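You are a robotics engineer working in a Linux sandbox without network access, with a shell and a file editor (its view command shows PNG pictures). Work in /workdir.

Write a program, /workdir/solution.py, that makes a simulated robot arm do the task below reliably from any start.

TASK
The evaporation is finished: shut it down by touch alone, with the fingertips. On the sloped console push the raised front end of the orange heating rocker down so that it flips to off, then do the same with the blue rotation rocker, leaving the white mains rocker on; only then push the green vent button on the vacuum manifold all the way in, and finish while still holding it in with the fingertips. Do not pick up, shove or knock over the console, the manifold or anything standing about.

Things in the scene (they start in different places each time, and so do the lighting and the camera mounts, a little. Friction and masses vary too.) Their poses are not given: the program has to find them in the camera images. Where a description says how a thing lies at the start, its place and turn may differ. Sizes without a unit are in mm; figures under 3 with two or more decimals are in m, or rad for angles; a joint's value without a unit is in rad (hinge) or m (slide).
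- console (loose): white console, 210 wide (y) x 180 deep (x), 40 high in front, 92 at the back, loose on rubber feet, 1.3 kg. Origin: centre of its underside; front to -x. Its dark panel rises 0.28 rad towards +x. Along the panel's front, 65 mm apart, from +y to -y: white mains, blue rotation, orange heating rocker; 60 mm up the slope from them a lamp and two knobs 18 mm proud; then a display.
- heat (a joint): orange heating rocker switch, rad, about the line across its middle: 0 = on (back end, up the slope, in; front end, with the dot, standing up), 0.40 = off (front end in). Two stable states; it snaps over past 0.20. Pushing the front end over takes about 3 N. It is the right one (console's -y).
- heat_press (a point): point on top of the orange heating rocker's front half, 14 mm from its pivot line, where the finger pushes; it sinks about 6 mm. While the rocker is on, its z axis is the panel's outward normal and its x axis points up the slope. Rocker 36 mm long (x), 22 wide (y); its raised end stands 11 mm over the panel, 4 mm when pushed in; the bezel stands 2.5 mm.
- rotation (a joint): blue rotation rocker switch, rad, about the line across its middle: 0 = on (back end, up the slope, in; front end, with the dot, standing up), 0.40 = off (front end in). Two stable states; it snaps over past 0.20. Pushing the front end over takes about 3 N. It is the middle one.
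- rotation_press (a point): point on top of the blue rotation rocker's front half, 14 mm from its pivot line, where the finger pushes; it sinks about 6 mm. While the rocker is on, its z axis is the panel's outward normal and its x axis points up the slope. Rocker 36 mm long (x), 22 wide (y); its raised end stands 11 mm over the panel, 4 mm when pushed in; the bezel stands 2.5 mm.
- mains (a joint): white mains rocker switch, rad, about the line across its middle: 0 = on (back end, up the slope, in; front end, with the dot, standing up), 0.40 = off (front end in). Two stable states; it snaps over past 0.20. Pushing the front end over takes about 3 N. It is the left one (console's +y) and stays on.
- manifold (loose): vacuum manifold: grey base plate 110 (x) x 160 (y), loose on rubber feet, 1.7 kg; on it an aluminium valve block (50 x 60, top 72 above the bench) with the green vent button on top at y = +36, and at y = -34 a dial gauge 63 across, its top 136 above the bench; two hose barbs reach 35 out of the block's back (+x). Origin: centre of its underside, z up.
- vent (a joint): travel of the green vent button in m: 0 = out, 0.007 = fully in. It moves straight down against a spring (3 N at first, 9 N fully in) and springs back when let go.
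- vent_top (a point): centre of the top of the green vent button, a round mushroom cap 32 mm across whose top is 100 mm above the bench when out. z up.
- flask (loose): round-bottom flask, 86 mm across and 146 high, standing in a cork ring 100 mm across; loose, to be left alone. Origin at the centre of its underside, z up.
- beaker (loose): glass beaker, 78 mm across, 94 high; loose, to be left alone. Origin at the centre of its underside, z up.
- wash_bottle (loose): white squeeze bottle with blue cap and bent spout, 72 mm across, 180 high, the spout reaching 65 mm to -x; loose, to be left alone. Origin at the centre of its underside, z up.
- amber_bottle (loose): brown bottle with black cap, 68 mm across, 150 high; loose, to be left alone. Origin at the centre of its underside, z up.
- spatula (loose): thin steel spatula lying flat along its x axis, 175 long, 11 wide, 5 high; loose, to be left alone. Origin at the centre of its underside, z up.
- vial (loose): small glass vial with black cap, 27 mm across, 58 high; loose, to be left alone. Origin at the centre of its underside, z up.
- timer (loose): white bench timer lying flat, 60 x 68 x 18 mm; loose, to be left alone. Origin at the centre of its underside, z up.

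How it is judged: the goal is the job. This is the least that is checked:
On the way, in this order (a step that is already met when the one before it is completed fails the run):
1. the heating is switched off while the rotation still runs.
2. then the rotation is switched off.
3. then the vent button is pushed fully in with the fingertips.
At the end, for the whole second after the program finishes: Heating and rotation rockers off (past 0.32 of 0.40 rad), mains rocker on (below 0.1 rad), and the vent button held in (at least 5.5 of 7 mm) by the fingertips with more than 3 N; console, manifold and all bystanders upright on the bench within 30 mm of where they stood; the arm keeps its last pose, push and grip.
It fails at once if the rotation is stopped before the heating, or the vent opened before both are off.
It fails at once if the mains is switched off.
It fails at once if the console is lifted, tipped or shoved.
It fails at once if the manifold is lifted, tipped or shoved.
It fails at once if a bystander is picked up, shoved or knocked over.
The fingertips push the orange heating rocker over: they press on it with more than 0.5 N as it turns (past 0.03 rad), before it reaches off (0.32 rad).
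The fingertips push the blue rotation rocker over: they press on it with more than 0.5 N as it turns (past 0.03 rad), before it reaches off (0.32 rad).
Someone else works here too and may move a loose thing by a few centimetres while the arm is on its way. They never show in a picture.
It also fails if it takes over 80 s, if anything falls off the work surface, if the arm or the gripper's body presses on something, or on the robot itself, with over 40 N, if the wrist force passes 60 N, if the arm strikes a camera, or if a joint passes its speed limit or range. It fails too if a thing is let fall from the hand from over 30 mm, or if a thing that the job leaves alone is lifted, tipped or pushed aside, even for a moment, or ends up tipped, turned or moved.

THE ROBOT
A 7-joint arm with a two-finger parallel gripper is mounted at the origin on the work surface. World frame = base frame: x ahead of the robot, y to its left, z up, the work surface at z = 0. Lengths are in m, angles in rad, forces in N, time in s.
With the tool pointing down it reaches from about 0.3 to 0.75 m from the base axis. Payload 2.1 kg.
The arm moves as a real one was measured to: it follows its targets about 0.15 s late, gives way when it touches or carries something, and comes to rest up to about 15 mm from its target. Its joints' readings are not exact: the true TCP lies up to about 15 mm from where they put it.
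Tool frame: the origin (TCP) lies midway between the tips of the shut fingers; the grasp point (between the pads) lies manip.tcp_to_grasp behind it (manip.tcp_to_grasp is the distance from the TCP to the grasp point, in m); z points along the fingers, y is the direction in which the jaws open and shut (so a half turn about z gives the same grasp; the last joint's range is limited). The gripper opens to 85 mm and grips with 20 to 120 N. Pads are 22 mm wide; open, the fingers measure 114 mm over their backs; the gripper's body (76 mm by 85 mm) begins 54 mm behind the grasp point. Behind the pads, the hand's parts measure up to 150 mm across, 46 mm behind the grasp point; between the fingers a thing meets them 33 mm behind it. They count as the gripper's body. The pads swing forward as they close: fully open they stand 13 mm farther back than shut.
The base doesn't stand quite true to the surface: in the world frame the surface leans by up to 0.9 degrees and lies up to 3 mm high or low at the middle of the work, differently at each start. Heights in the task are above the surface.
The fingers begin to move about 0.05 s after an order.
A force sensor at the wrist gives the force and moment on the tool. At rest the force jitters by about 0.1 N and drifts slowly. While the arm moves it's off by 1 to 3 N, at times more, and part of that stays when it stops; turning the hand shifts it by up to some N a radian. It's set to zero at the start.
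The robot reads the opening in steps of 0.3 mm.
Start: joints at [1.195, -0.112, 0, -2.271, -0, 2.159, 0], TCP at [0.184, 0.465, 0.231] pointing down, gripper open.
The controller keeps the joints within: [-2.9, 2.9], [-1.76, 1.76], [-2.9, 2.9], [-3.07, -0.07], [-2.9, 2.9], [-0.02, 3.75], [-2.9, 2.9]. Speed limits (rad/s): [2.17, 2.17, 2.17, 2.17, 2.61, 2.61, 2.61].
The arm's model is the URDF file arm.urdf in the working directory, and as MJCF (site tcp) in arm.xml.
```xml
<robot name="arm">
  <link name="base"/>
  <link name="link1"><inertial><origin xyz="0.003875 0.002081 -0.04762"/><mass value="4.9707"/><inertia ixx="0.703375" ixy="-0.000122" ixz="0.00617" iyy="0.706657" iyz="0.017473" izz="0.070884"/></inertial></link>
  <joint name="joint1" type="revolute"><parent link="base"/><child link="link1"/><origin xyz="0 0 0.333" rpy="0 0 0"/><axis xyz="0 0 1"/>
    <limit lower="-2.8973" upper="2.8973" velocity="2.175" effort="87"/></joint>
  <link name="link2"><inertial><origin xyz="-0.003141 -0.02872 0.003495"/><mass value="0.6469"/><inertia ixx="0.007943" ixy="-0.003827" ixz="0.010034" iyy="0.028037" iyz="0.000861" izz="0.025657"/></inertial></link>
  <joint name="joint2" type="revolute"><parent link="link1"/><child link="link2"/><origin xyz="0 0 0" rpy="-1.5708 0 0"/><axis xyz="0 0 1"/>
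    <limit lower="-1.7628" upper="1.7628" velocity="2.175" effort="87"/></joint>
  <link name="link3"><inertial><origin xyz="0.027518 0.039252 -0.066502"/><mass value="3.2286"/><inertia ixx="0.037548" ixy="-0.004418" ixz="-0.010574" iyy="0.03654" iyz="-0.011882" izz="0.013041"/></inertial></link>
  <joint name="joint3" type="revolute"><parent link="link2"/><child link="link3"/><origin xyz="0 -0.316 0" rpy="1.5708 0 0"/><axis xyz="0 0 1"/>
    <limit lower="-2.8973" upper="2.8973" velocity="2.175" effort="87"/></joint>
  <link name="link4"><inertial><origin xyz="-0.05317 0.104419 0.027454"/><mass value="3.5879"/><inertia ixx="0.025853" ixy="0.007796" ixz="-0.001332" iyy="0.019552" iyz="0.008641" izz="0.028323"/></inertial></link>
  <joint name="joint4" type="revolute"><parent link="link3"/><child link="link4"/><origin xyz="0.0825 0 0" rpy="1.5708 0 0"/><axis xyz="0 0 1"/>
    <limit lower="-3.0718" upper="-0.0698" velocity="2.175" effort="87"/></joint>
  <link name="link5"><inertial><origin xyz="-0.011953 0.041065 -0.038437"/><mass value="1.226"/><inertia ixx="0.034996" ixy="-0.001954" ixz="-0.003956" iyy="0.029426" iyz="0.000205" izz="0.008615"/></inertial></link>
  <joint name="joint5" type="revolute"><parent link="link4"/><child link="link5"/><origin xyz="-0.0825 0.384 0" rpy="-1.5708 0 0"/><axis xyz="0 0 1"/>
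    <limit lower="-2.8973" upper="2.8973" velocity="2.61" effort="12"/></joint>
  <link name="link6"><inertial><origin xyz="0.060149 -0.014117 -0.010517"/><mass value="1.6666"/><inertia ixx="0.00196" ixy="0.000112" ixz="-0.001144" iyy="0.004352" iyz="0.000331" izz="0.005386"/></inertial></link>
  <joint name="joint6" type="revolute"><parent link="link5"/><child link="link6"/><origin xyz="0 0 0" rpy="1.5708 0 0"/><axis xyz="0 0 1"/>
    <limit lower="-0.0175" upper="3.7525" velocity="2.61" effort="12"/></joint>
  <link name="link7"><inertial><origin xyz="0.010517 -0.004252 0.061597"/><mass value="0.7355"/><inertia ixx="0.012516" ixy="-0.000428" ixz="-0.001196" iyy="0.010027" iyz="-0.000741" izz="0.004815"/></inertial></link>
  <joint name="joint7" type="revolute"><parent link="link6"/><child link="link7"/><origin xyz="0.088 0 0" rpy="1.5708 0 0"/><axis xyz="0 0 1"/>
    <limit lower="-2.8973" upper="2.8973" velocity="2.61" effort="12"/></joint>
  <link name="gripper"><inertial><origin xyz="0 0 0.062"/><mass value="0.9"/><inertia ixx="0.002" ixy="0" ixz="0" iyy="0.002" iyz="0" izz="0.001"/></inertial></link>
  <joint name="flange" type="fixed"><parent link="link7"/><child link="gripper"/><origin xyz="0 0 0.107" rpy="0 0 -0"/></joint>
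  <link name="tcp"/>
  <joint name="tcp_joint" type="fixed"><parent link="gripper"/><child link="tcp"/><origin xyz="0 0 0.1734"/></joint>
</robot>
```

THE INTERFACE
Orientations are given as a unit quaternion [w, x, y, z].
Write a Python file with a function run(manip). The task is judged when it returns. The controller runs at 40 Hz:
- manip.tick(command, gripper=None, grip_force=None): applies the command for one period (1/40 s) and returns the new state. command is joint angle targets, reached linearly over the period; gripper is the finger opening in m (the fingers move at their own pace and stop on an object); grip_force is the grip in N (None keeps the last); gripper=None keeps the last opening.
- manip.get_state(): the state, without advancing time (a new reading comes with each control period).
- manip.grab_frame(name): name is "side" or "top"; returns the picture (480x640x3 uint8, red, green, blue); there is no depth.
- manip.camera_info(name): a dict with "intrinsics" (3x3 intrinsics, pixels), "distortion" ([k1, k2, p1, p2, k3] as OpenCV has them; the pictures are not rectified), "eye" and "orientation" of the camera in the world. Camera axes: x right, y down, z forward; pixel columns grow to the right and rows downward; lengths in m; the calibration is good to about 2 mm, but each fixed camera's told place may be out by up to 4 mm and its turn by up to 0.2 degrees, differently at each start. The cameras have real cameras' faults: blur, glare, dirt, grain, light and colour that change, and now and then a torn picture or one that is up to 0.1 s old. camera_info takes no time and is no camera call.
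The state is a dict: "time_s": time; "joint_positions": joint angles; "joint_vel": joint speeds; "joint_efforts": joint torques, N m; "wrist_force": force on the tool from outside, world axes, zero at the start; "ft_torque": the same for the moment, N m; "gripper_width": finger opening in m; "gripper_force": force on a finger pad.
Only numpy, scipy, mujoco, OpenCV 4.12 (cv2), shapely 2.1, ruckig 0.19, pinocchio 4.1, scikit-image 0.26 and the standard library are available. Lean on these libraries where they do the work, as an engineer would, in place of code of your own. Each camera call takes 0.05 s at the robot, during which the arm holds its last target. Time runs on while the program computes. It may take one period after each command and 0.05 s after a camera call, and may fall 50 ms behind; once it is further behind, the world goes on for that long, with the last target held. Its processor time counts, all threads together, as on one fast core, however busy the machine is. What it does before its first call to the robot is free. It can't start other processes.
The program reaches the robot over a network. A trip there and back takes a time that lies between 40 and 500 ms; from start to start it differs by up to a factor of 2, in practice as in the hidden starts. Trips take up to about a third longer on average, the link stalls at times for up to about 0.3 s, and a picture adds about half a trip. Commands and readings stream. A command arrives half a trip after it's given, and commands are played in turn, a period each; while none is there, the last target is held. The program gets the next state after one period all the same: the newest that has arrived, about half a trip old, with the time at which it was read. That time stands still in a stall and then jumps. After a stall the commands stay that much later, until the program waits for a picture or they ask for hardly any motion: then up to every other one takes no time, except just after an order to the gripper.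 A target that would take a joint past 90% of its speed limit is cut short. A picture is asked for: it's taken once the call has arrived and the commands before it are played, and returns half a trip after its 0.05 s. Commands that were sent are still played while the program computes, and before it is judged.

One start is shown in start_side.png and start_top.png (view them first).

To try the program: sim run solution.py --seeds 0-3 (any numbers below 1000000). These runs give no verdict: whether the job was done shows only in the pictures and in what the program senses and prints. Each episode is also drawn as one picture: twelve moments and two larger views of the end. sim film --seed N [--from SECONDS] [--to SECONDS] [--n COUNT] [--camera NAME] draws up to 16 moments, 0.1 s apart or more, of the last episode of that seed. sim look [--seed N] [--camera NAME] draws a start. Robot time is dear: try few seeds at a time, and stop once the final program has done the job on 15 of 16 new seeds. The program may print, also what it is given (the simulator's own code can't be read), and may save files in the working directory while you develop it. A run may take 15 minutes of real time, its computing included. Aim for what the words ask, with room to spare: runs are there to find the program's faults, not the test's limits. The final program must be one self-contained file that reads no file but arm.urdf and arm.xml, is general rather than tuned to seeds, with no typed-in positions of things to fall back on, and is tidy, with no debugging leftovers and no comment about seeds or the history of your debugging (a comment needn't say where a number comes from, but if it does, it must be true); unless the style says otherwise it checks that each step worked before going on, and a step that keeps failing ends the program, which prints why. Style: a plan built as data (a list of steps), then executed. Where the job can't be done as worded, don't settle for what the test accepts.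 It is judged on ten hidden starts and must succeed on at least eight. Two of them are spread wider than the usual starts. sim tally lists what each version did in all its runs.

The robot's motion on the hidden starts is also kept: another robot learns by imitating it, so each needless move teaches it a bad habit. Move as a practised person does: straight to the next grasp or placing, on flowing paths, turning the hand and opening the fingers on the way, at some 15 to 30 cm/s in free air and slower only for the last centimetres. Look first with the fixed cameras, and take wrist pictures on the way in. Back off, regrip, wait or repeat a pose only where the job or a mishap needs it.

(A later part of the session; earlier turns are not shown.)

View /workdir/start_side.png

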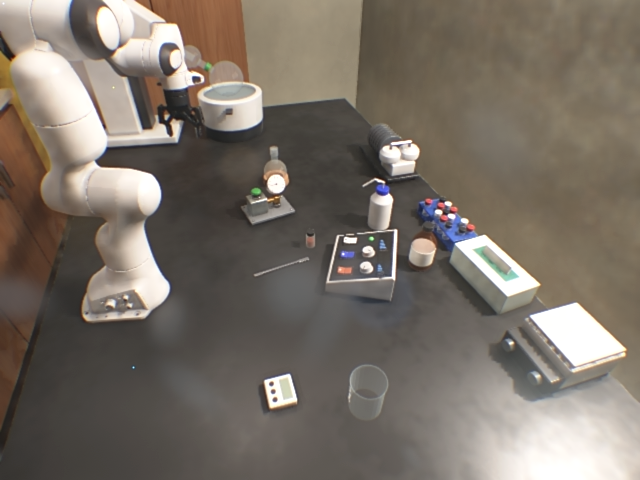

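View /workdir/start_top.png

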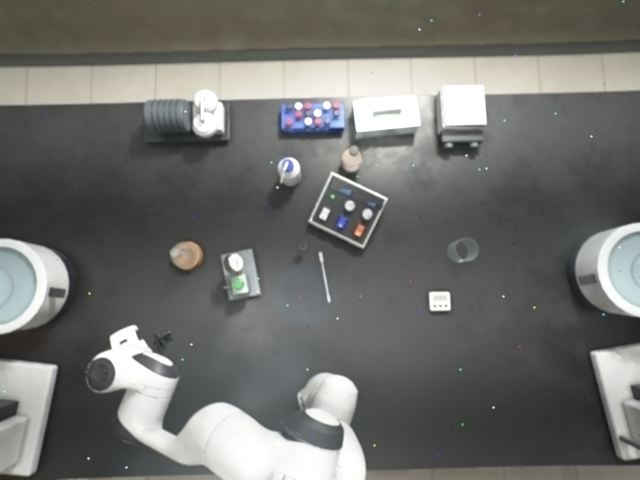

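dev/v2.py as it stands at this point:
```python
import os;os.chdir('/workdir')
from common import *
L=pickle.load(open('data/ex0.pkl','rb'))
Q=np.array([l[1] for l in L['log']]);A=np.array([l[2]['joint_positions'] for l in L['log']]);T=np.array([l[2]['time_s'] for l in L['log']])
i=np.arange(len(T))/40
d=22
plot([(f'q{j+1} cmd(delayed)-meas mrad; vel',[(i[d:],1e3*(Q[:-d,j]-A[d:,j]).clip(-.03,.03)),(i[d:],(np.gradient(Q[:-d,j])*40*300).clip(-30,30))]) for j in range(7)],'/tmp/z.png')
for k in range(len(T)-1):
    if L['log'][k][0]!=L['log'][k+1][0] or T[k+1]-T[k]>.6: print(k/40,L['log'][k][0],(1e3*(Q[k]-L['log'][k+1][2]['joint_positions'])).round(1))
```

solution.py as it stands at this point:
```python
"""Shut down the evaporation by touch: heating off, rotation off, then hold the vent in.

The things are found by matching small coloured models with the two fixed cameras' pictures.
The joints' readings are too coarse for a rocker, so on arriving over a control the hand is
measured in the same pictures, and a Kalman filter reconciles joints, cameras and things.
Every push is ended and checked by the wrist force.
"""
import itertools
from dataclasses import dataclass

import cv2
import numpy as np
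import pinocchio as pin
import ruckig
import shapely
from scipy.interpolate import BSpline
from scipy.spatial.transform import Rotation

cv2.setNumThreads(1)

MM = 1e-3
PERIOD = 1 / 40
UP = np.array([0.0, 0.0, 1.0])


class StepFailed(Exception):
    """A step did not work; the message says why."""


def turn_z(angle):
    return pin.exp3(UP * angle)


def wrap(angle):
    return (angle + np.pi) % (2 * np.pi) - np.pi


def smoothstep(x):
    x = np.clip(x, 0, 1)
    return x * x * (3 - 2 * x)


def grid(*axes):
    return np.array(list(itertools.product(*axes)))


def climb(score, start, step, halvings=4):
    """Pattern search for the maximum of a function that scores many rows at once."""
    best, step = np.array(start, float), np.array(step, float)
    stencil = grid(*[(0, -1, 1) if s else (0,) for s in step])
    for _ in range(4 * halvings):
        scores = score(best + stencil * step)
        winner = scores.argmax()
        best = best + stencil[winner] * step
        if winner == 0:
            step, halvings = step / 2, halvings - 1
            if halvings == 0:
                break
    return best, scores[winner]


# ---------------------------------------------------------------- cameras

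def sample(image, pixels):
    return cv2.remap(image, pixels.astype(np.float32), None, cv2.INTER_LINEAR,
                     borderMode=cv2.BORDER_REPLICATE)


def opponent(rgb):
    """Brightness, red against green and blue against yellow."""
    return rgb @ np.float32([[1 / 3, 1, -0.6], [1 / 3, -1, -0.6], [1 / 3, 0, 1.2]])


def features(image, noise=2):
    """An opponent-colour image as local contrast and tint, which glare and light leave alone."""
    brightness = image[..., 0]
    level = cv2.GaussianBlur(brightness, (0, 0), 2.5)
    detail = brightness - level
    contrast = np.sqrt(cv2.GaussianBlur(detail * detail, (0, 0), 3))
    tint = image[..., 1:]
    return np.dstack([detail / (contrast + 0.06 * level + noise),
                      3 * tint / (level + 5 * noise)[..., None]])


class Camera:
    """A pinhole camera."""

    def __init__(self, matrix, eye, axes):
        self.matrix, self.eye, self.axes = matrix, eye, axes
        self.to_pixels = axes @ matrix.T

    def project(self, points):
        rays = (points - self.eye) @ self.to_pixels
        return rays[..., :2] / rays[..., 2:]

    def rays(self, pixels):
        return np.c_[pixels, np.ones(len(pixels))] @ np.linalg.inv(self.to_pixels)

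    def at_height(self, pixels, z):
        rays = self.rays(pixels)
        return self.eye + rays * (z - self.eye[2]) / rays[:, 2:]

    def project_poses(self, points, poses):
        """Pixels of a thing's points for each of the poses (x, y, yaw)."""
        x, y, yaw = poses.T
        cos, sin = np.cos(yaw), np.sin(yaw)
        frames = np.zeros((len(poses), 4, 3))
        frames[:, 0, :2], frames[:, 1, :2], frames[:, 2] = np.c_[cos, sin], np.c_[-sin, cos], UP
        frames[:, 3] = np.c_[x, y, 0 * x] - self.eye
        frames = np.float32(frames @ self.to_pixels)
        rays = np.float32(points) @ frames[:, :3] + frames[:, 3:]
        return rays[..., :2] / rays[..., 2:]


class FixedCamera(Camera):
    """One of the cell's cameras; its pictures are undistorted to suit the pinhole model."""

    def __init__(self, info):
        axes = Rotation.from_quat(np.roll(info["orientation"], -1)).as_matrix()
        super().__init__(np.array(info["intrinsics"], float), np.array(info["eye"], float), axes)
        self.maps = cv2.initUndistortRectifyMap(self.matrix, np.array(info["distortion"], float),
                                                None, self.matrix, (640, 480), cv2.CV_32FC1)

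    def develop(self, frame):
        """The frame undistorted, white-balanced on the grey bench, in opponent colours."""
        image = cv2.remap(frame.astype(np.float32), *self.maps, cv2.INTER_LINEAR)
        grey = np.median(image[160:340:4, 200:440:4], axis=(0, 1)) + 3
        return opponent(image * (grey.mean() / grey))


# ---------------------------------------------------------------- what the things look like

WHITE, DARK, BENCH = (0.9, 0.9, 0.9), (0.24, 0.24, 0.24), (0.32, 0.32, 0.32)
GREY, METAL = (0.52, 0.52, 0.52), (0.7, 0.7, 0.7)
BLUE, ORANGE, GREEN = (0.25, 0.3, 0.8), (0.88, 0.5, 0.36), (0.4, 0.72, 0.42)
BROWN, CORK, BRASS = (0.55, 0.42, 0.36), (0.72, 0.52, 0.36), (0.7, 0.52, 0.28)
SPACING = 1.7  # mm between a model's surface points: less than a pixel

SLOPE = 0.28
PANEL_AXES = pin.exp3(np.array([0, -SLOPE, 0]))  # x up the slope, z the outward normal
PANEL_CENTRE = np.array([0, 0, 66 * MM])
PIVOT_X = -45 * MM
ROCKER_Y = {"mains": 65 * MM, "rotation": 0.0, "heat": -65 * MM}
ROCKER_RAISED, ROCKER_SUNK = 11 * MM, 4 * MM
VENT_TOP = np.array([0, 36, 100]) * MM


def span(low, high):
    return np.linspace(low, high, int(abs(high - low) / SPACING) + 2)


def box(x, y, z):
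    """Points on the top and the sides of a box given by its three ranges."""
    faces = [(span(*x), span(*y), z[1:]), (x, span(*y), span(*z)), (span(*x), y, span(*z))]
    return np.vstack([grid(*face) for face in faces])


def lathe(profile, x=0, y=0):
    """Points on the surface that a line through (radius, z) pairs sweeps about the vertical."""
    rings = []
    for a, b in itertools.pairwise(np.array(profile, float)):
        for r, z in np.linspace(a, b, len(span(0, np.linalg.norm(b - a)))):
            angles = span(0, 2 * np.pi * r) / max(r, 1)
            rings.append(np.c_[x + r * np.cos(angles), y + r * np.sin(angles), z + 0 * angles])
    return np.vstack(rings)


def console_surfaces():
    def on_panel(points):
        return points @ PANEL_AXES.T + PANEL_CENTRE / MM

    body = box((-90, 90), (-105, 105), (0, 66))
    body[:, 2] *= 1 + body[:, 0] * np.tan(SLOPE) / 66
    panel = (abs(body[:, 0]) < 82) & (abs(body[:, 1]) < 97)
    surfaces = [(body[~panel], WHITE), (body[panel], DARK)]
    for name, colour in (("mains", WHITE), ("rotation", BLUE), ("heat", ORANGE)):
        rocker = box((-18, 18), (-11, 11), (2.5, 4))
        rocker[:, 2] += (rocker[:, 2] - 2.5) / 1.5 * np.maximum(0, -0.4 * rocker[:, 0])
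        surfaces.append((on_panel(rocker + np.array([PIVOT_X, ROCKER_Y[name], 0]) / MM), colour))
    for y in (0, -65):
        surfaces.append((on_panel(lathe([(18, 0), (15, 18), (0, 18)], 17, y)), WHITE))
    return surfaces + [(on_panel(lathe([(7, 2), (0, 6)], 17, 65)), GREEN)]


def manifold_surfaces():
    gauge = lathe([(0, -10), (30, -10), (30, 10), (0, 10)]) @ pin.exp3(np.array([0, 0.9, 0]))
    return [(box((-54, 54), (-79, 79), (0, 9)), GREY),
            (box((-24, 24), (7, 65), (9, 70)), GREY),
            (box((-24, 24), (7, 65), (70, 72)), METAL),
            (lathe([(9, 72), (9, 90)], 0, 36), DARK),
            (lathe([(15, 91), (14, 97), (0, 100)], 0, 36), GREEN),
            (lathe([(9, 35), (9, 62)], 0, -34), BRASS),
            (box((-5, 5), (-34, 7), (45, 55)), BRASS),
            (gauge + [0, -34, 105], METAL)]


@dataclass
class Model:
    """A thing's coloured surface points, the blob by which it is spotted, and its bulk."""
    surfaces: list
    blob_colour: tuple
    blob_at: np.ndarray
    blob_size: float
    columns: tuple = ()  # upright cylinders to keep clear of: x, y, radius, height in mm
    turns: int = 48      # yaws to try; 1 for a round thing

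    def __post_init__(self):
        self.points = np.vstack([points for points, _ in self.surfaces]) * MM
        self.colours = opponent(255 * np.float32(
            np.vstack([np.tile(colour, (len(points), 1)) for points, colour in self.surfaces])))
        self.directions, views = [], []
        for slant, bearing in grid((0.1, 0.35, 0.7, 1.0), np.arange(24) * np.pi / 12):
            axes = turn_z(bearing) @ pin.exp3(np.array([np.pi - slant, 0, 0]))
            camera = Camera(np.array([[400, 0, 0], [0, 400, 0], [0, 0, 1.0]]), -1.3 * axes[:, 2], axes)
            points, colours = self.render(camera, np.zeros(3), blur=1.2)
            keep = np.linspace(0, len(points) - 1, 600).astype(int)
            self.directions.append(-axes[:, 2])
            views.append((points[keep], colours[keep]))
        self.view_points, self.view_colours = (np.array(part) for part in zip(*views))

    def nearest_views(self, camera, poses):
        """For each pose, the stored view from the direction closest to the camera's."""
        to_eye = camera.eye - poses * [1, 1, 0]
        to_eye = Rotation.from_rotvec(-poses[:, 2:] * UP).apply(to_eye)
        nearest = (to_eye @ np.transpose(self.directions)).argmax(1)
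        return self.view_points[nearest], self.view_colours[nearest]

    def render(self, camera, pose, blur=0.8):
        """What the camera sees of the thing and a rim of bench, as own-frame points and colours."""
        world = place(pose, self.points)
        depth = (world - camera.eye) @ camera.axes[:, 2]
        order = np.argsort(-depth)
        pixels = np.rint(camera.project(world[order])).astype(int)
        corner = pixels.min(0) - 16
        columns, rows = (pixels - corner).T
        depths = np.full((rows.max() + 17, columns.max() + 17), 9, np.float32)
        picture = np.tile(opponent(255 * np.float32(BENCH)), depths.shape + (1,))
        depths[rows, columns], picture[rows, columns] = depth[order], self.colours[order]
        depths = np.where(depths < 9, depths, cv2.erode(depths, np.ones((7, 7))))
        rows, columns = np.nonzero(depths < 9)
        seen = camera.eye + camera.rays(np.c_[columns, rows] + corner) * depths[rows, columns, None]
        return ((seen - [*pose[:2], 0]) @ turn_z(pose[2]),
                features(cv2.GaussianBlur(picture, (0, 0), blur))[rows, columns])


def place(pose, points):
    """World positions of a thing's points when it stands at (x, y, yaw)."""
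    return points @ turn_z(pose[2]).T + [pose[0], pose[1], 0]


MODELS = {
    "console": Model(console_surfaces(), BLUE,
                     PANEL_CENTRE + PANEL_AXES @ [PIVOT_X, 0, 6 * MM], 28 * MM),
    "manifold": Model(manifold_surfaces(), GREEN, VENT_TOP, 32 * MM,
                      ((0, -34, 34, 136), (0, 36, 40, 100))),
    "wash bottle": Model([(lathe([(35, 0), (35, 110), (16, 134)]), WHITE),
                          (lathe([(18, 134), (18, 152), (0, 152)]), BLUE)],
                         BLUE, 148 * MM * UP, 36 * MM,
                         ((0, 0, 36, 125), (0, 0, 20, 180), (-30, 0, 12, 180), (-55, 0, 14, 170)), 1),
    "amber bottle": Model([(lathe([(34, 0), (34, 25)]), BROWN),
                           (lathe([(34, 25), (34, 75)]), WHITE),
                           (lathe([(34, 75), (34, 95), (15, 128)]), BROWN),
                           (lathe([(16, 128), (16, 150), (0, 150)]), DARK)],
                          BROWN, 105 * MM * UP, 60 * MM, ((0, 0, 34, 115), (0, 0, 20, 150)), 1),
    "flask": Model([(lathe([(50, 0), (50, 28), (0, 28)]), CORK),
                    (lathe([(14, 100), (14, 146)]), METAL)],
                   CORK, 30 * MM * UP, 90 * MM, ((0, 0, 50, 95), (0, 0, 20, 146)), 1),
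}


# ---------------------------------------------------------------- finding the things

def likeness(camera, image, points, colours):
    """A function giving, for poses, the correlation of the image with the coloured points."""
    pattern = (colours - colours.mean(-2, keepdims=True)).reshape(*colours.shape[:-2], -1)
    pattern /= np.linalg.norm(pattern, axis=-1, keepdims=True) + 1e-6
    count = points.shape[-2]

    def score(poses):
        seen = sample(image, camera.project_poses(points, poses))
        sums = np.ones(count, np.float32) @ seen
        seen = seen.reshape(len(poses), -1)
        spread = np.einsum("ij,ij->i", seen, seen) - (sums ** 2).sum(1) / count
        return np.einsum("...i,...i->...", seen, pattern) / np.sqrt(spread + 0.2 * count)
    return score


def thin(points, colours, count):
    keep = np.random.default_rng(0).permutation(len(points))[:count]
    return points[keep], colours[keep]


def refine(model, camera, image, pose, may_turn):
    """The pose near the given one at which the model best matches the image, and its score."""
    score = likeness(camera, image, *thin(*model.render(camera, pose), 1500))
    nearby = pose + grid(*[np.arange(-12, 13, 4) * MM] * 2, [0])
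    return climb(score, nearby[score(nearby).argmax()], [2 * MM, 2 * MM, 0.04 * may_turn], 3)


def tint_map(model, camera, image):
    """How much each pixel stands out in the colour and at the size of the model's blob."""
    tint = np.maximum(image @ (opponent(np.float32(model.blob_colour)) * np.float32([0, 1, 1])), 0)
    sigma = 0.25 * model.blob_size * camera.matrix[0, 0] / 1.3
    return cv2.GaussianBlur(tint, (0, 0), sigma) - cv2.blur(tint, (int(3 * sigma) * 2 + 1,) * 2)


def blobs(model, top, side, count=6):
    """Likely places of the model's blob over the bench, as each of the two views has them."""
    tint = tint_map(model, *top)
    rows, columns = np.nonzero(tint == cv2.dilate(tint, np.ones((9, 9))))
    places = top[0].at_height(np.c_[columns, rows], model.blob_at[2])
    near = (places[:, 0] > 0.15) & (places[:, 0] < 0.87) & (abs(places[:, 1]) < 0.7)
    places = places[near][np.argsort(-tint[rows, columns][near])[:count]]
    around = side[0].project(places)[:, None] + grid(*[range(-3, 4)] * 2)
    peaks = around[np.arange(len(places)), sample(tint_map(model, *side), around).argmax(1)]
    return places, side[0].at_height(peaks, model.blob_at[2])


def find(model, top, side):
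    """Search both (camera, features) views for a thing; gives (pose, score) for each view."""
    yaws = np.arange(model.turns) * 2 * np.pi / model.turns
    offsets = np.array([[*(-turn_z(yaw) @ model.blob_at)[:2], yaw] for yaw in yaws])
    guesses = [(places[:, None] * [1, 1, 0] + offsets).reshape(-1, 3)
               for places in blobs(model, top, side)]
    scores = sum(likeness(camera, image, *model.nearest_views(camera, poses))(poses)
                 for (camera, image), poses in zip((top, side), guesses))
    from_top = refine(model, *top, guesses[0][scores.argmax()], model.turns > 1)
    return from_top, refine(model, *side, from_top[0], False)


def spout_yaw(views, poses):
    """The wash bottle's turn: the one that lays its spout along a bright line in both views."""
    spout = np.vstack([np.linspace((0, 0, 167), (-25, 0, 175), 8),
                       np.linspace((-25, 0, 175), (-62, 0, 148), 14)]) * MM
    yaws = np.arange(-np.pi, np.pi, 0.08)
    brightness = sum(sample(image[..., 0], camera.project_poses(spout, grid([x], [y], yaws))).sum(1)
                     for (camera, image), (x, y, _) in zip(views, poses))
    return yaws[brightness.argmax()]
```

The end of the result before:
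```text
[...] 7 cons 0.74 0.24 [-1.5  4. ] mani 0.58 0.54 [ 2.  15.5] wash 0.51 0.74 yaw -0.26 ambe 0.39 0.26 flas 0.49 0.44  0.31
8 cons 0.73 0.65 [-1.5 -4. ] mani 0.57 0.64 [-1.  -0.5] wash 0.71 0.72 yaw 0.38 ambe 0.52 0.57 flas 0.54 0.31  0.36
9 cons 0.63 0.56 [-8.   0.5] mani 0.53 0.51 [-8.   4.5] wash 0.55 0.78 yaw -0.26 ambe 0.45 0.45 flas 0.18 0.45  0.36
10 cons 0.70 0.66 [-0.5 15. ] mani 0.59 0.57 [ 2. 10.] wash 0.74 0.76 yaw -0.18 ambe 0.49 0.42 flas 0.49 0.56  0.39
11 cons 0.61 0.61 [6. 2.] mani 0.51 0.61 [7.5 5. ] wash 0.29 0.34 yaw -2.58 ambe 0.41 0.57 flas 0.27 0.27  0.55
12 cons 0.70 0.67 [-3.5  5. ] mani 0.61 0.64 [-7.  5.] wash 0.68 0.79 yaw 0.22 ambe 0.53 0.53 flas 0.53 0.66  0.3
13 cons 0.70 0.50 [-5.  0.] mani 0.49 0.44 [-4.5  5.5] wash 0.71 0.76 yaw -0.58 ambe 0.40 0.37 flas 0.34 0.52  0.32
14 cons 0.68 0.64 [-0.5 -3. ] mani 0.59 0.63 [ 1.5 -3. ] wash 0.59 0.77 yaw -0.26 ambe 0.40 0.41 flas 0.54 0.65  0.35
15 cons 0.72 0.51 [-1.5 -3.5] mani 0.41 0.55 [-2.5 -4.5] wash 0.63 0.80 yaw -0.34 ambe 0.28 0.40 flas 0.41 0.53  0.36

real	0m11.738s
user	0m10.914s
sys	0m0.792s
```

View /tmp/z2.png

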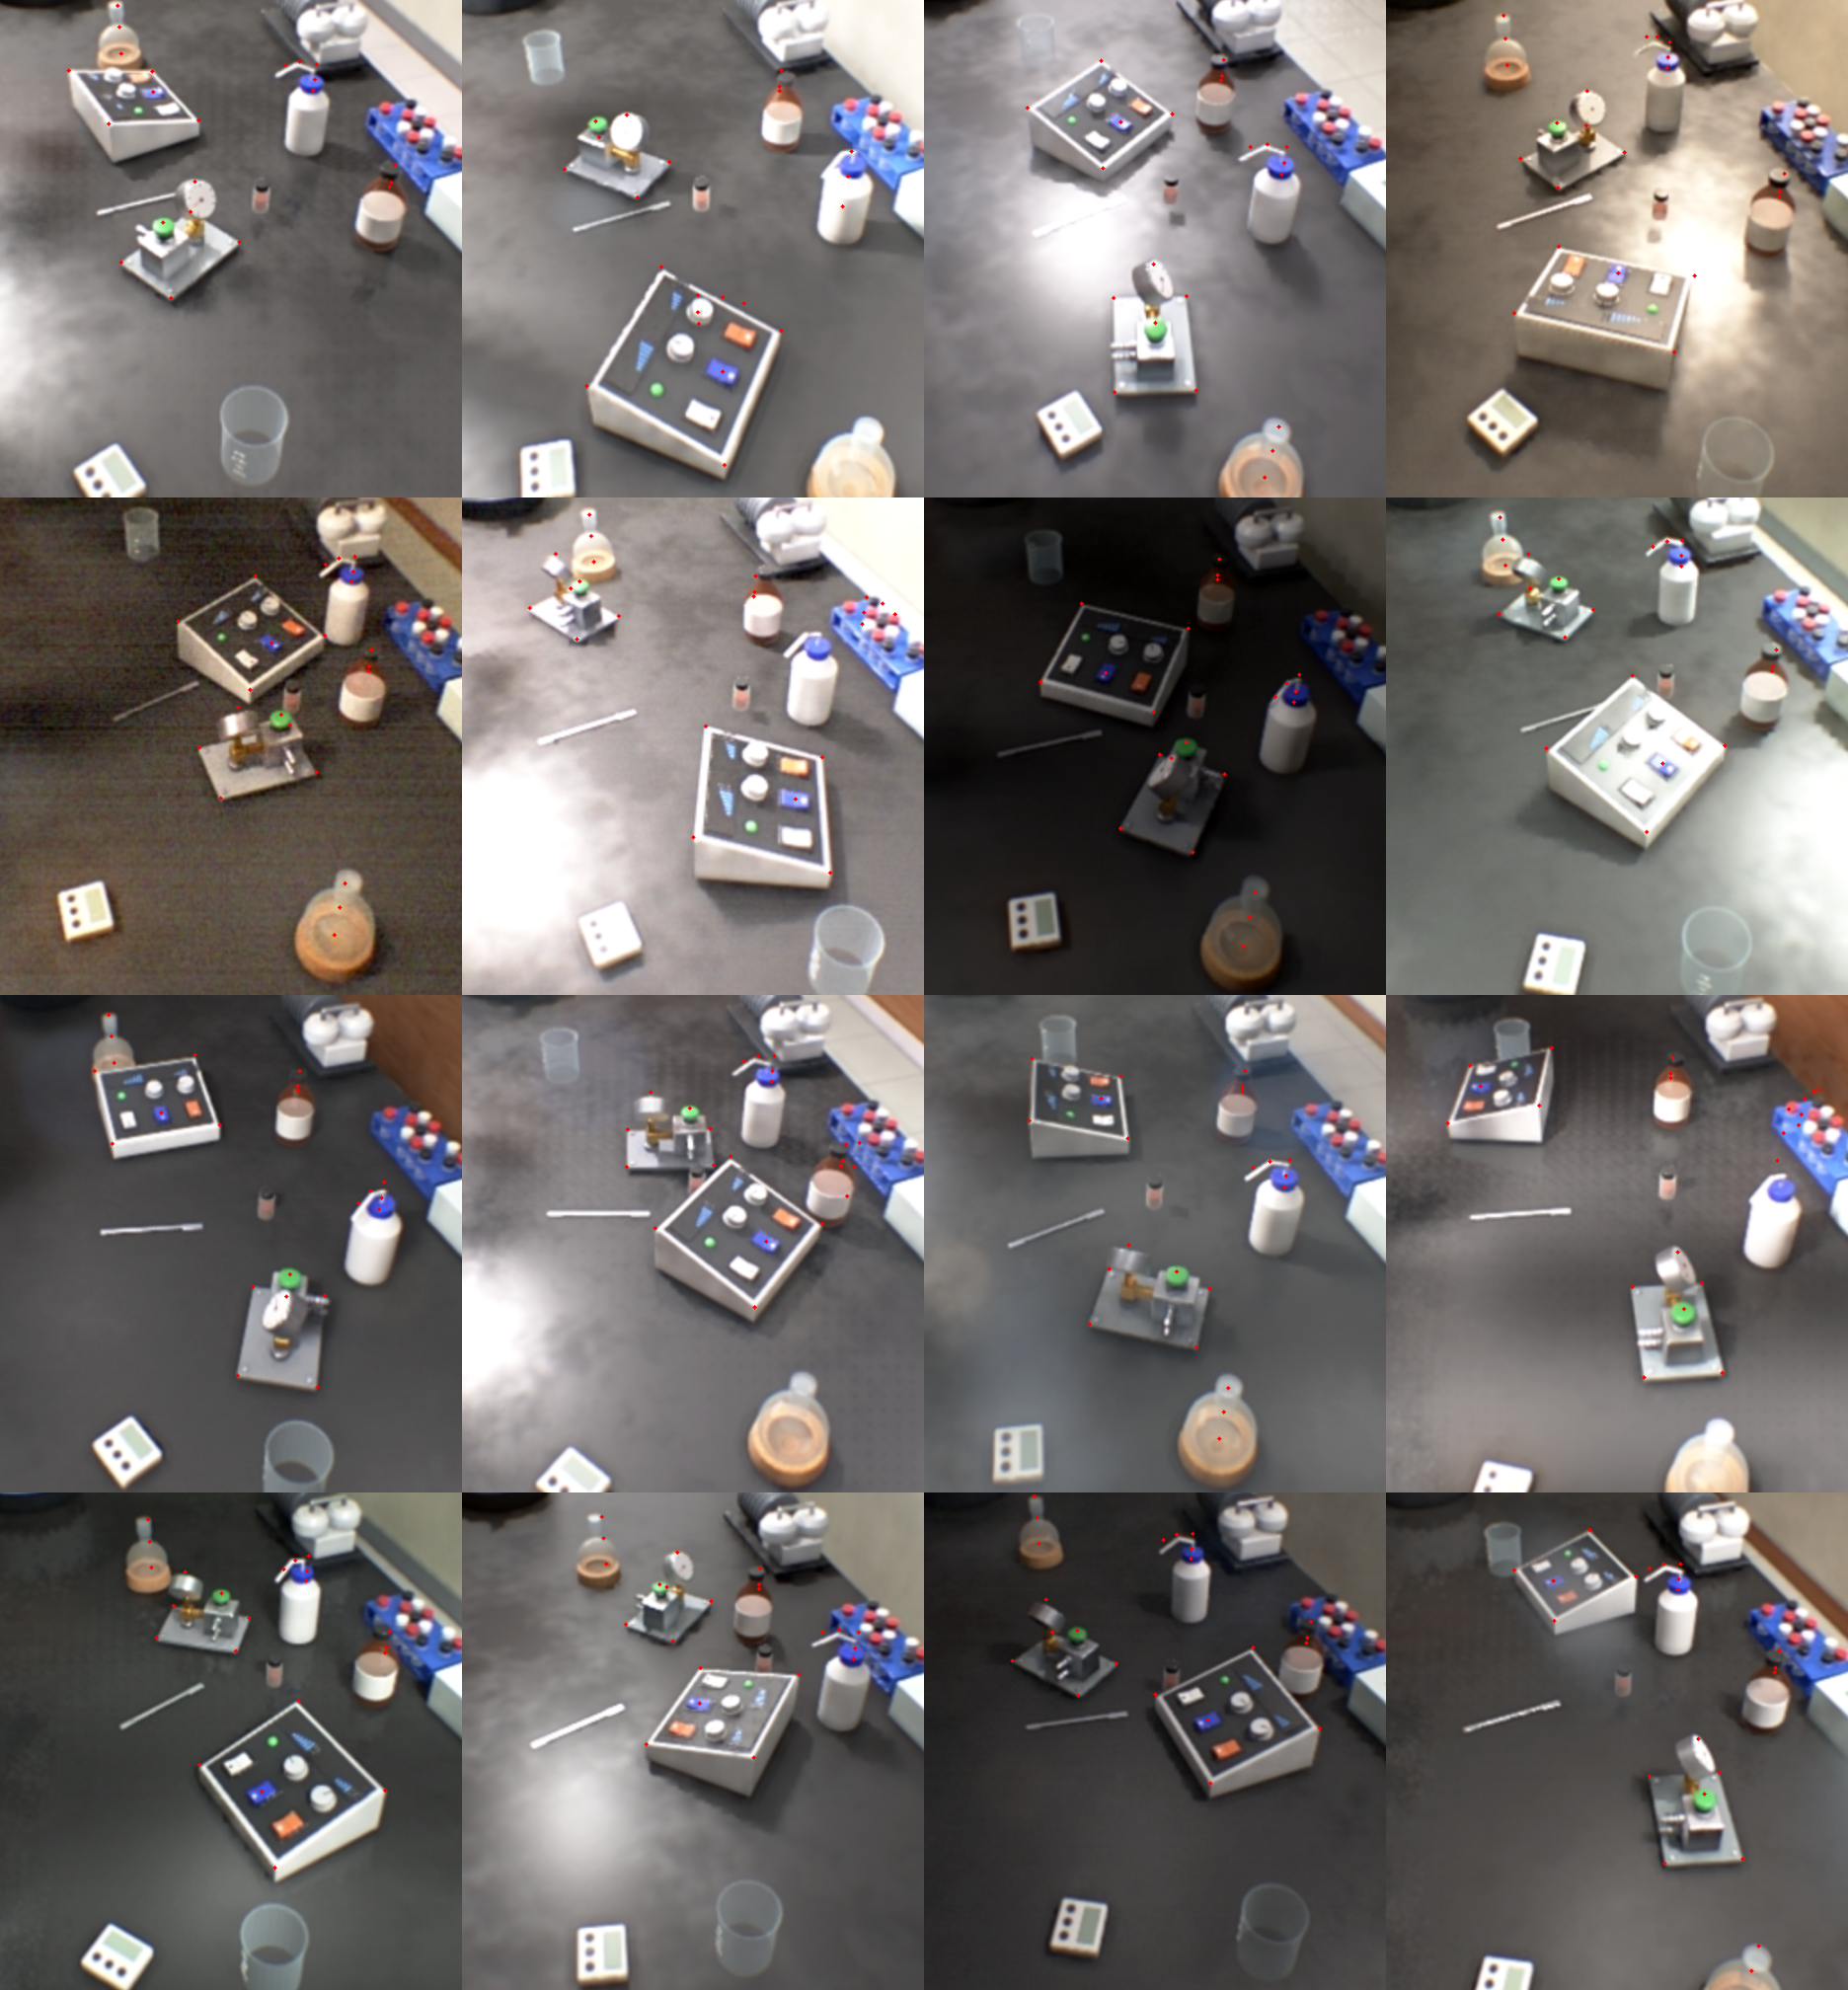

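```bash
cd /workdir; python - <<'E'
s=open('solution.py').read()
a=s.index("def blobs(");b=s.index("def spout_yaw")
s=s[:a]+'''def blobs(model, top, side, count=6):
    """Likely places of the model's blob over the bench, as each of the two views has them."""
    tint = tint_map(model, *top)
    rows, columns = np.nonzero(tint == cv2.dilate(tint, np.ones((9, 9))))
    places = top[0].at_height(np.c_[columns, rows], model.blob_at[2])
    around = side[0].project(places)[:, None] + grid(*[range(-3, 4)] * 2)
    side_tint = sample(tint_map(model, *side), around)
    peaks = around[np.arange(len(places)), side_tint.argmax(1)]
    near = (places[:, 0] > 0.15) & (places[:, 0] < 0.87) & (abs(places[:, 1]) < 0.7)
    strength = np.maximum(tint[rows, columns], 0) * (np.maximum(side_tint.max(1), 0) + 0.02)
    best = np.argsort(-strength * near)[:count]
    return places[best], side[0].at_height(peaks[best], model.blob_at[2])


def find(model, top, side):
    """Search both (camera, features) views for a thing; gives (pose, score) for each view."""
    yaws = np.arange(model.turns) * 2 * np.pi / model.turns
    turned = np.array([[*(-turn_z(yaw) @ model.blob_at)[:2], yaw] for yaw in yaws])
    shifts = grid(*[np.arange(-15, 16, 6) * MM] * 2, [0]) if model.turns == 1 else np.zeros((1, 3))
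    guesses, scores = [], []
    for (camera, image), places in zip((top, side), blobs(model, top, side)):
        poses = (places[:, None, None] * [1, 1, 0] + turned[:, None] + shifts).reshape(-1, 3)
        score = likeness(camera, image, *model.nearest_views(camera, poses))
        guesses.append(poses.reshape(-1, len(shifts), 3))
        scores.append(score(poses).reshape(-1, len(shifts)))
    best = (scores[0].max(1) + scores[1].max(1)).argmax()
    from_top = refine(model, *top, guesses[0][best, scores[0][best].argmax()], model.turns > 1)
    return from_top, refine(model, *side, from_top[0], False)


'''+s[b:]
open('solution.py','w').write(s)
E
OMP_NUM_THREADS=1 python dev/t1.py
cat >> solution.py <<'E'


def follow(camera, image, points, colours, pose):
    """Where a thing that showed these colours now stands, near the pose; and the match's score."""
    score = likeness(camera, image, *thin(points, colours, 1500))
    best = climb(score, pose, [2 * MM, 2 * MM, 0.02], 3)
    if best[1] < 0.6:
        soft = likeness(camera, cv2.GaussianBlur(image, (0, 0), 1), *thin(points, colours, 350))
        poses = pose + grid(*[np.arange(-66, 67, 6) * MM] * 2, np.arange(-4, 5) * 0.09)
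        fits = [climb(score, poses[i], [3 * MM, 3 * MM, 0.04]) for i in np.argsort(-soft(poses))[:3]]
        best = max([best, *fits], key=lambda fit: fit[1])
    return best


# ---------------------------------------------------------------- the arm's model

ROBOT = pin.buildModelFromUrdf("arm.urdf")
ROBOT_DATA = ROBOT.createData()
TCP = ROBOT.getFrameId("tcp")
FLANGE = np.array([0, 0, -0.1734])  # in the tool frame
POINTING_DOWN = np.diag([1.0, -1.0, -1.0])

# Measured on the arm: its servo's springs, at the flange and in the joints, and the torques
# (N m) it takes to keep each joint sliding, as a mean and a part that opposes the motion.
FLANGE_SPRINGS = np.diag([750, 750, 750, 15, 15, 15])
JOINT_SPRINGS = np.diag([40, 30, 50, 25, 35, 25, 10])
MEAN_TORQUE = np.array([0, -1.5, 0, 0.7, 0, -0.15, 0])
FRICTION = np.array([0.8, 1.1, 0.7, 0.9, 0.65, 0.8, 0.4])


def tool_pose(q):
    pin.framesForwardKinematics(ROBOT, ROBOT_DATA, q)
    pose = ROBOT_DATA.oMf[TCP]
    return pose.translation.copy(), pose.rotation.copy()


def jacobian(q, point=np.zeros(3)):
    """How a point of the tool moves, and how the tool turns, with the joints; in world axes."""
    rows = pin.computeFrameJacobian(ROBOT, ROBOT_DATA, q, TCP, pin.LOCAL_WORLD_ALIGNED).copy()
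    rows[:3] -= pin.skew(tool_pose(q)[1] @ point) @ rows[3:]
    return rows


def solve_joints(position, axes, q, rounds=4):
    """Joint angles near q that give the tool pose, with the elbow kept up."""
    for _ in range(rounds):
        at, facing = tool_pose(q)
        rows = jacobian(q)
        inverse = rows.T @ np.linalg.inv(rows @ rows.T + 1e-4 * np.eye(6))
        posture = -0.3 * q * [0, 0, 1, 0, 0.3, 0, 0]
        step = inverse @ np.r_[position - at, pin.log3(axes @ facing.T)]
        step += posture - np.linalg.pinv(rows) @ rows @ posture
        q = np.clip(q + step / max(1, abs(step).max() / 0.4),
                    ROBOT.lowerPositionLimit + 0.08, ROBOT.upperPositionLimit - 0.08)
    return q


def tool_axes(attitude):
    """The tool's axes for an attitude: a lean about world x and y, and a yaw."""
    return pin.exp3(attitude * [1, 1, 0]) @ turn_z(attitude[2]) @ POINTING_DOWN


# ---------------------------------------------------------------- seeing the hand

def prism(half_width, outline):
    return np.array([[x, y, z] for x in (-half_width, half_width) for y, z in outline]) * MM


def bar(half_width, a, b, radius):
    ring = radius * np.array([[np.cos(t), np.sin(t)] for t in np.arange(8) * np.pi / 4])
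    return prism(half_width, np.vstack([ring + a, ring + b]))


def drum(radius, *heights):
    return np.array([[radius * np.cos(t), radius * np.sin(t), z]
                     for z in heights for t in np.arange(32) * np.pi / 16]) * MM


# Convex parts in the tool frame, sized to the outline that the shut black hand has in pictures.
FINGER = [prism(8.5, [(0, 0), (6, 0), (15.5, -38), (0, -38)]), bar(10, (8, -45), (31, -53), 6),
          bar(14, (8, -45), (13, -102), 6), bar(10, (31, -53), (55, -79.5), 2),
          bar(11, (55, -79.5), (31, -108), 2)]
HAND = [*FINGER, *(part * [1, -1, 1] for part in FINGER), drum(34, -126, -180),
        np.vstack([prism(16, [(31, -100), (-31, -100)]), prism(19, [(25, -135), (-25, -135)])])]
WRIST = drum(43, -175.5, -230)
HANDLE = prism(32, [(-20, -172), (-20, -215), (-90, -178), (-90, -205)]) @ turn_z(-0.75 * np.pi)
CAP = np.array([0, 0, -0.360])  # centre of the dark cap on top of the wrist
CAP_RADIUS = 33 * MM
HAND_BALLS = np.array([  # x, y, z, radius: balls that enclose the shut hand
    (0, 0, -10, 14), (0, 0, -32, 18), (0, 0, -72, 24), (0, 0, -135, 42), (0, 0, -165, 42),
    (0, 0, -200, 48), (45, 45, -195, 38),
    *((0, side * y, z, r) for side in (-1, 1)
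      for y, z, r in ((22, -53, 16), (40, -70, 15), (53, -86, 15), (25, -105, 25)))]) * MM


def outline(camera, q, part):
    position, axes = tool_pose(q)
    return shapely.convex_hull(shapely.multipoints(camera.project(part @ axes.T + position)))


def arm_mask(camera, q):
    """The pixels that the arm may cover."""
    mask = np.zeros((480, 640), np.uint8)
    position, axes = tool_pose(q)
    joints = [ROBOT_DATA.oMi[i].translation for i in (1, 3, 4, 5)]
    links = [np.zeros(3), *joints, position + axes @ CAP, position + axes @ [0, 0, -0.26]]
    balls = [(centre, 0.1) for a, b in itertools.pairwise(links[:-2]) for centre in np.linspace(a, b, 8)]
    balls += [(centre, 0.06) for centre in np.linspace(*links[-2:], 4)]
    balls += [(position + axes @ ball[:3], ball[3] + 10 * MM) for ball in HAND_BALLS]
    for centre, radius in balls:
        size = 1.05 * radius * camera.matrix[0, 0] / ((centre - camera.eye) @ camera.axes[:, 2])
        cv2.circle(mask, np.rint(camera.project(centre)).astype(int), int(size + 1), 1, -1)
    return mask


def edge_score(image, pixels, normals, pivot):
    """A function giving, for rows (dx, dy, turn), how well a dark shape's outline fits there."""
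    shade = cv2.GaussianBlur(np.log(image[..., 0] + 6), (0, 0), 0.5)
    swing = (pixels - pivot)[:, ::-1] * [-1, 1]

    def score(moves):
        moved = np.float32(pixels + moves[:, None, :2] + moves[:, None, 2:] * swing)
        step = sample(shade, moved + 1.2 * normals) - sample(shade, moved - 1.2 * normals)
        return np.tanh(2 * step).mean(1)
    return score


def see_hand(camera, image, q):
    """Pixels of the fingertips and of the flange, from the hand's outline; and the fit's score."""
    shape = shapely.union_all([outline(camera, q, part) for part in HAND])
    shape = max(shapely.get_parts(shape - outline(camera, q, WRIST)), key=shapely.area)
    ring = shapely.orient_polygons(shape).exterior
    pixels = shapely.get_coordinates(ring.interpolate(np.arange(0, ring.length)))
    normals = (np.roll(pixels, -1, 0) - np.roll(pixels, 1, 0))[:, ::-1] * [1, -1]
    normals /= np.linalg.norm(normals, axis=1, keepdims=True)
    shown = ~shapely.contains_xy(outline(camera, q, HANDLE).buffer(3), pixels)
    position, axes = tool_pose(q)
    tip, flange = camera.project(np.array([position, position + axes @ FLANGE]))
    score = edge_score(image, pixels[shown], normals[shown], tip)
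    moves = grid(range(-10, 11), range(-10, 11), (-0.035, 0, 0.035))
    move, quality = climb(score, moves[score(moves).argmax()], [0.5, 0.5, 0.015], 3)
    return tip + move[:2], flange + move[:2] + move[2] * (flange - tip)[::-1] * [-1, 1], quality


def see_cap(camera, image, q):
    """Pixel of the centre of the wrist's dark cap, and the fit's score."""
    position, axes = tool_pose(q)
    centre = camera.project(position + axes @ CAP)
    pixels = camera.project((drum(CAP_RADIUS / MM, 0) + CAP) @ axes.T + position)
    normals = (pixels - centre) / np.linalg.norm(pixels - centre, axis=1, keepdims=True)
    score = edge_score(image, pixels, normals, centre)
    moves = grid(range(-9, 10), range(-9, 10), [0])
    move, quality = climb(score, moves[score(moves).argmax()], [0.5, 0.5, 0], 3)
    return centre + move[:2], quality


# ---------------------------------------------------------------- what is known of the scene

class Errors:
    """Kalman filter over the small errors of the joints, the cameras and the things' places."""

    SPREADS = {"joints": [0.005, 0.005, 0.005, 0.005, 0.012, 0.012, 0.012],
               "top": [3 * MM] * 3 + [0.002] * 3, "side": [3 * MM] * 3 + [0.002] * 3,
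               "console": [0.05, 0.05, 4 * MM], "manifold": [0.05, 0.05, 4 * MM]}

    def __init__(self):
        sizes = [len(spread) for spread in self.SPREADS.values()]
        self.slots = {name: slice(end - size, end)
                      for name, size, end in zip(self.SPREADS, sizes, np.cumsum(sizes))}
        self.covariance = np.diag(np.concatenate(list(self.SPREADS.values())) ** 2)
        self.mean = np.zeros(sum(sizes))

    def __getitem__(self, name):
        return self.mean[self.slots[name]]

    def rows(self, effects):
        rows = np.zeros((len(next(iter(effects.values()))), len(self.mean)))
        for name, effect in effects.items():
            rows[:, self.slots[name]] = effect
        return rows

    def observe(self, effects, value, noise):
        """Take in a value that is the sum of the effects of the errors, unless it is absurd."""
        rows = self.rows(effects)
        surprise = value - rows @ self.mean
        weight = np.linalg.inv(rows @ self.covariance @ rows.T + noise ** 2 * np.eye(len(rows)))
        if surprise @ weight @ surprise > 30:
            return
        gain = self.covariance @ rows.T @ weight
        self.mean += gain @ surprise
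        self.covariance -= gain @ rows @ self.covariance

    def observe_pixel(self, name, camera, point, motion, pixel, noise):
        """Take in the pixel of a point; motion says how the errors displace the point."""
        slope = (camera.project(point + MM * np.eye(3)) - camera.project(point)).T / MM
        effects = {source: slope @ effect for source, effect in motion.items()}
        effects[name] = slope @ np.hstack([np.eye(3), pin.skew(point - camera.eye)])
        self.observe(effects, pixel - camera.project(point), noise)


@dataclass
class Picture:
    image: np.ndarray
    joints: np.ndarray


class Scene:
    """The things' poses and the joints' errors, kept up to date from the pictures."""

    def __init__(self, manip):
        self.manip = manip
        self.cameras = {name: FixedCamera(manip.camera_info(name)) for name in ("top", "side")}
        self.errors = Errors()
        self.poses = {}
        self.looks = {}  # per thing: its pose to the side camera, and its points and colours there

    def picture(self, name):
        image = self.cameras[name].develop(self.manip.grab_frame(name))
        return Picture(image, np.array(self.manip.get_state()["joint_positions"]))

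    def survey(self):
        """Find the console, the manifold and the tall bystanders."""
        views = [(camera, features(self.picture(name).image)) for name, camera in self.cameras.items()]
        fits = {name: find(model, *views) for name, model in MODELS.items()}
        for name in ("console", "manifold"):
            if fits[name][0][1] + fits[name][1][1] < 0.6:
                raise StepFailed(f"the {name} was not found in the pictures")
        self.poses = {name: fit[0][0] for name, fit in fits.items()}
        self.poses["wash bottle"][2] = spout_yaw(views, [pose for pose, _ in fits["wash bottle"]])
        for name in ("console", "manifold"):
            model = MODELS[name]
            for (which, camera), (pose, _) in zip(self.cameras.items(), fits[name]):
                self.errors.observe_pixel(which, camera, place(self.poses[name], model.blob_at),
                                          {name: np.eye(3)},
                                          camera.project(place(pose, model.blob_at)), 0.5)
            (camera, image), pose = views[1], fits[name][1][0]
            points, _ = model.render(camera, pose)
            self.looks[name] = pose, points, sample(image, camera.project_poses(points, pose[None]))[0]

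    def recheck(self, name):
        """With the hand at rest near a thing: see whether it was moved, and where the hand is."""
        top, side = self.picture("top"), self.picture("side")
        camera = self.cameras["side"]
        pose, points, colours = self.looks[name]
        hidden = arm_mask(camera, side.joints + self.errors["joints"])
        shown = sample(hidden, camera.project_poses(points, pose[None]))[0] == 0
        now, quality = follow(camera, features(side.image), points[shown], colours[shown], pose)
        if quality < 0.3:
            raise StepFailed(f"the {name} was lost from the side camera's sight")
        if np.linalg.norm((now - pose) * [1, 1, 0.1]) > 4 * MM:
            print(f"the {name} was moved by {np.linalg.norm((now - pose)[:2]) / MM:.0f} mm")
            self.poses[name] = self.poses[name] + now - pose
            self.looks[name] = now, points, colours

        tip, flange, quality = see_hand(camera, side.image, side.joints)
        if quality > 0.25:
            self.observe_tool("side", side.joints, np.zeros(3), tip, 0.7)
            self.observe_tool("side", side.joints, FLANGE, flange, 0.9)
        cap, quality = see_cap(self.cameras["top"], top.image, top.joints)
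        if quality > 0.25:
            self.observe_tool("top", top.joints, CAP, cap, 0.7)

    def observe_tool(self, name, q, point, pixel, noise):
        position, axes = tool_pose(q)
        self.errors.observe_pixel(name, self.cameras[name], position + axes @ point,
                                  {"joints": jacobian(q, point)[:3]}, pixel, noise)

    def locate(self, name, point):
        return place(self.poses[name], point) + self.errors[name]

    def clearance(self, positions, axes):
        """The hand's least distance from the tall things, for each of several tool poses."""
        columns = np.array([[*place(self.poses[name], np.array([x, y, 0]) * MM)[:2], r * MM, h * MM]
                            for name, model in MODELS.items() for x, y, r, h in model.columns])
        centres = positions[:, None] + HAND_BALLS[:, :3] @ np.swapaxes(axes, -1, -2)
        beside = np.linalg.norm(centres[..., None, :2] - columns[:, :2], axis=-1) - columns[:, 2]
        above = centres[..., None, 2] - columns[:, 3]
        gaps = np.hypot(np.maximum(beside, 0), np.maximum(above, 0)) - HAND_BALLS[:, 3:]
        return gaps.min((1, 2))
E
cat > dev/t3.py <<'E'
import os,sys,time;os.chdir('/workdir');sys.path.insert(0,'.')
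import pickle,numpy as np,cv2
import solution as S
from solution import *
np.set_printoptions(precision=2,suppress=True,linewidth=150)
L=pickle.load(open('data/ex0.pkl','rb'));C={c:FixedCamera(L['info'][c]) for c in('top','side')}
for n,im,s in L['pics'][2:]:
    q=s['joint_positions'];p,R=tool_pose(q);I=C[n].develop(im)
    if n=='side':t,f,k=see_hand(C[n],I,q);print(t-C[n].project(p),f-C[n].project(p+R@FLANGE),round(k,2),end=' | ')
    else:
        for r in(30,32,34,36):
            S.CAP_RADIUS=r*MM;c,k=see_cap(C[n],I,q);print(c-C[n].project(p+R@CAP),round(k,2),end='')
        print()
E
python dev/t3.py
```

```text
[-3.12  1.25] [-1.05  1.18] 0.93 | [-1.38 -1.25] 0.8[-1.62 -1.12] 0.82[-2.25 -0.62] 0.53[-4.    0.38] 0.34
[-3.12  0.5 ] [-0.81  0.42] 0.86 | [-1.38 -1.38] 0.8[-1.62 -1.25] 0.82[-2.38 -0.62] 0.55[-4.12 -0.12] 0.35
[-1.62  0.62] [-1.87  0.63] 0.83 | [-1.38 -1.38] 0.82[-1.5 -1.5] 0.86[-1.62 -1.62] 0.63[-3.75  0.12] 0.36
[-3.    0.38] [-0.93  0.3 ] 0.82 | [-1.38 -1.25] 0.82[-1.38 -1.12] 0.86[-1.62 -0.75] 0.61[-2.62  0.75] 0.36
[-4.    0.25] [-0.44  0.12] 0.78 | [-1.5  -1.25] 0.81[-1.62 -1.12] 0.82[-2.38 -0.38] 0.54[-3.62  0.75] 0.34
[-2.88  1.38] [-0.56  1.29] 0.91 | [-1.5  -1.25] 0.8[-1.75 -1.12] 0.81[-2.5  -0.38] 0.53[-3.88  0.88] 0.33
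[-3.12  0.  ] [-2.21  0.51] 0.81 | [-2.88  0.75] 0.55[-2.25  0.12] 0.4[-0.88 -1.62] 0.34[-0.38 -2.38] 0.29
[-3.12  0.  ] [-1.74  0.89] 0.78 | [-2.75  0.88] 0.55[-1.88  0.  ] 0.43[-1.25 -0.88] 0.36[-0.62 -1.88] 0.31
[-2.5  -0.25] [-1.63  0.29] 0.86 | [-3.12  0.5 ] 0.53[-2.25 -0.12] 0.41[-1.  -1.5] 0.34[-0.38 -2.  ] 0.31
[-2.75 -0.25] [-2.42 -0.03] 0.88 | [-3.25  0.62] 0.56[-2.5  -0.12] 0.4[-0.5  -0.62] 0.35[-0.12 -1.38] 0.32
[-2.25 -0.25] [-1.13  0.33] 0.86 | [-3.38  0.  ] 0.5[-2.75 -0.88] 0.4[-1.5  -1.62] 0.35[-0.62 -2.38] 0.31
Traceback (most recent call last):
  File "/workdir/dev/t1.py", line 11, in <module>
    (p,s),(p2,s2)=find(m,*[(C[c],I[c]) for c in C]);o+=f'{n[:4]} {s:.2f} {s2:.2f} ';dr.append((m,'top',p))
                  ~~~~^^^^^^^^^^^^^^^^^^^^^^^^^^^^^
  File "/workdir/solution.py", line 327, in find
    for (camera, image), places in zip((top, side), blobs(model, top, side)):
                                                    ~~~~~^^^^^^^^^^^^^^^^^^
  File "/workdir/solution.py", line 313, in blobs
    side_tint = sample(tint_map(model, *side), around)
  File "/workdir/solution.py", line 65, in sample
    return cv2.remap(image, pixels.astype(np.float32), None, cv2.INTER_LINEAR,
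           ~~~~~~~~~^^^^^^^^^^^^^^^^^^^^^^^^^^^^^^^^^^^^^^^^^^^^^^^^^^^^^^^^^^
cv2.error: OpenCV(4.12.0) /io/opencv/modules/imgproc/src/imgwarp.cpp:1713: error: (-215:Assertion failed) dst.cols < SHRT_MAX && dst.rows < SHRT_MAX && src.cols < SHRT_MAX && src.rows < SHRT_MAX in function 'remap'
```

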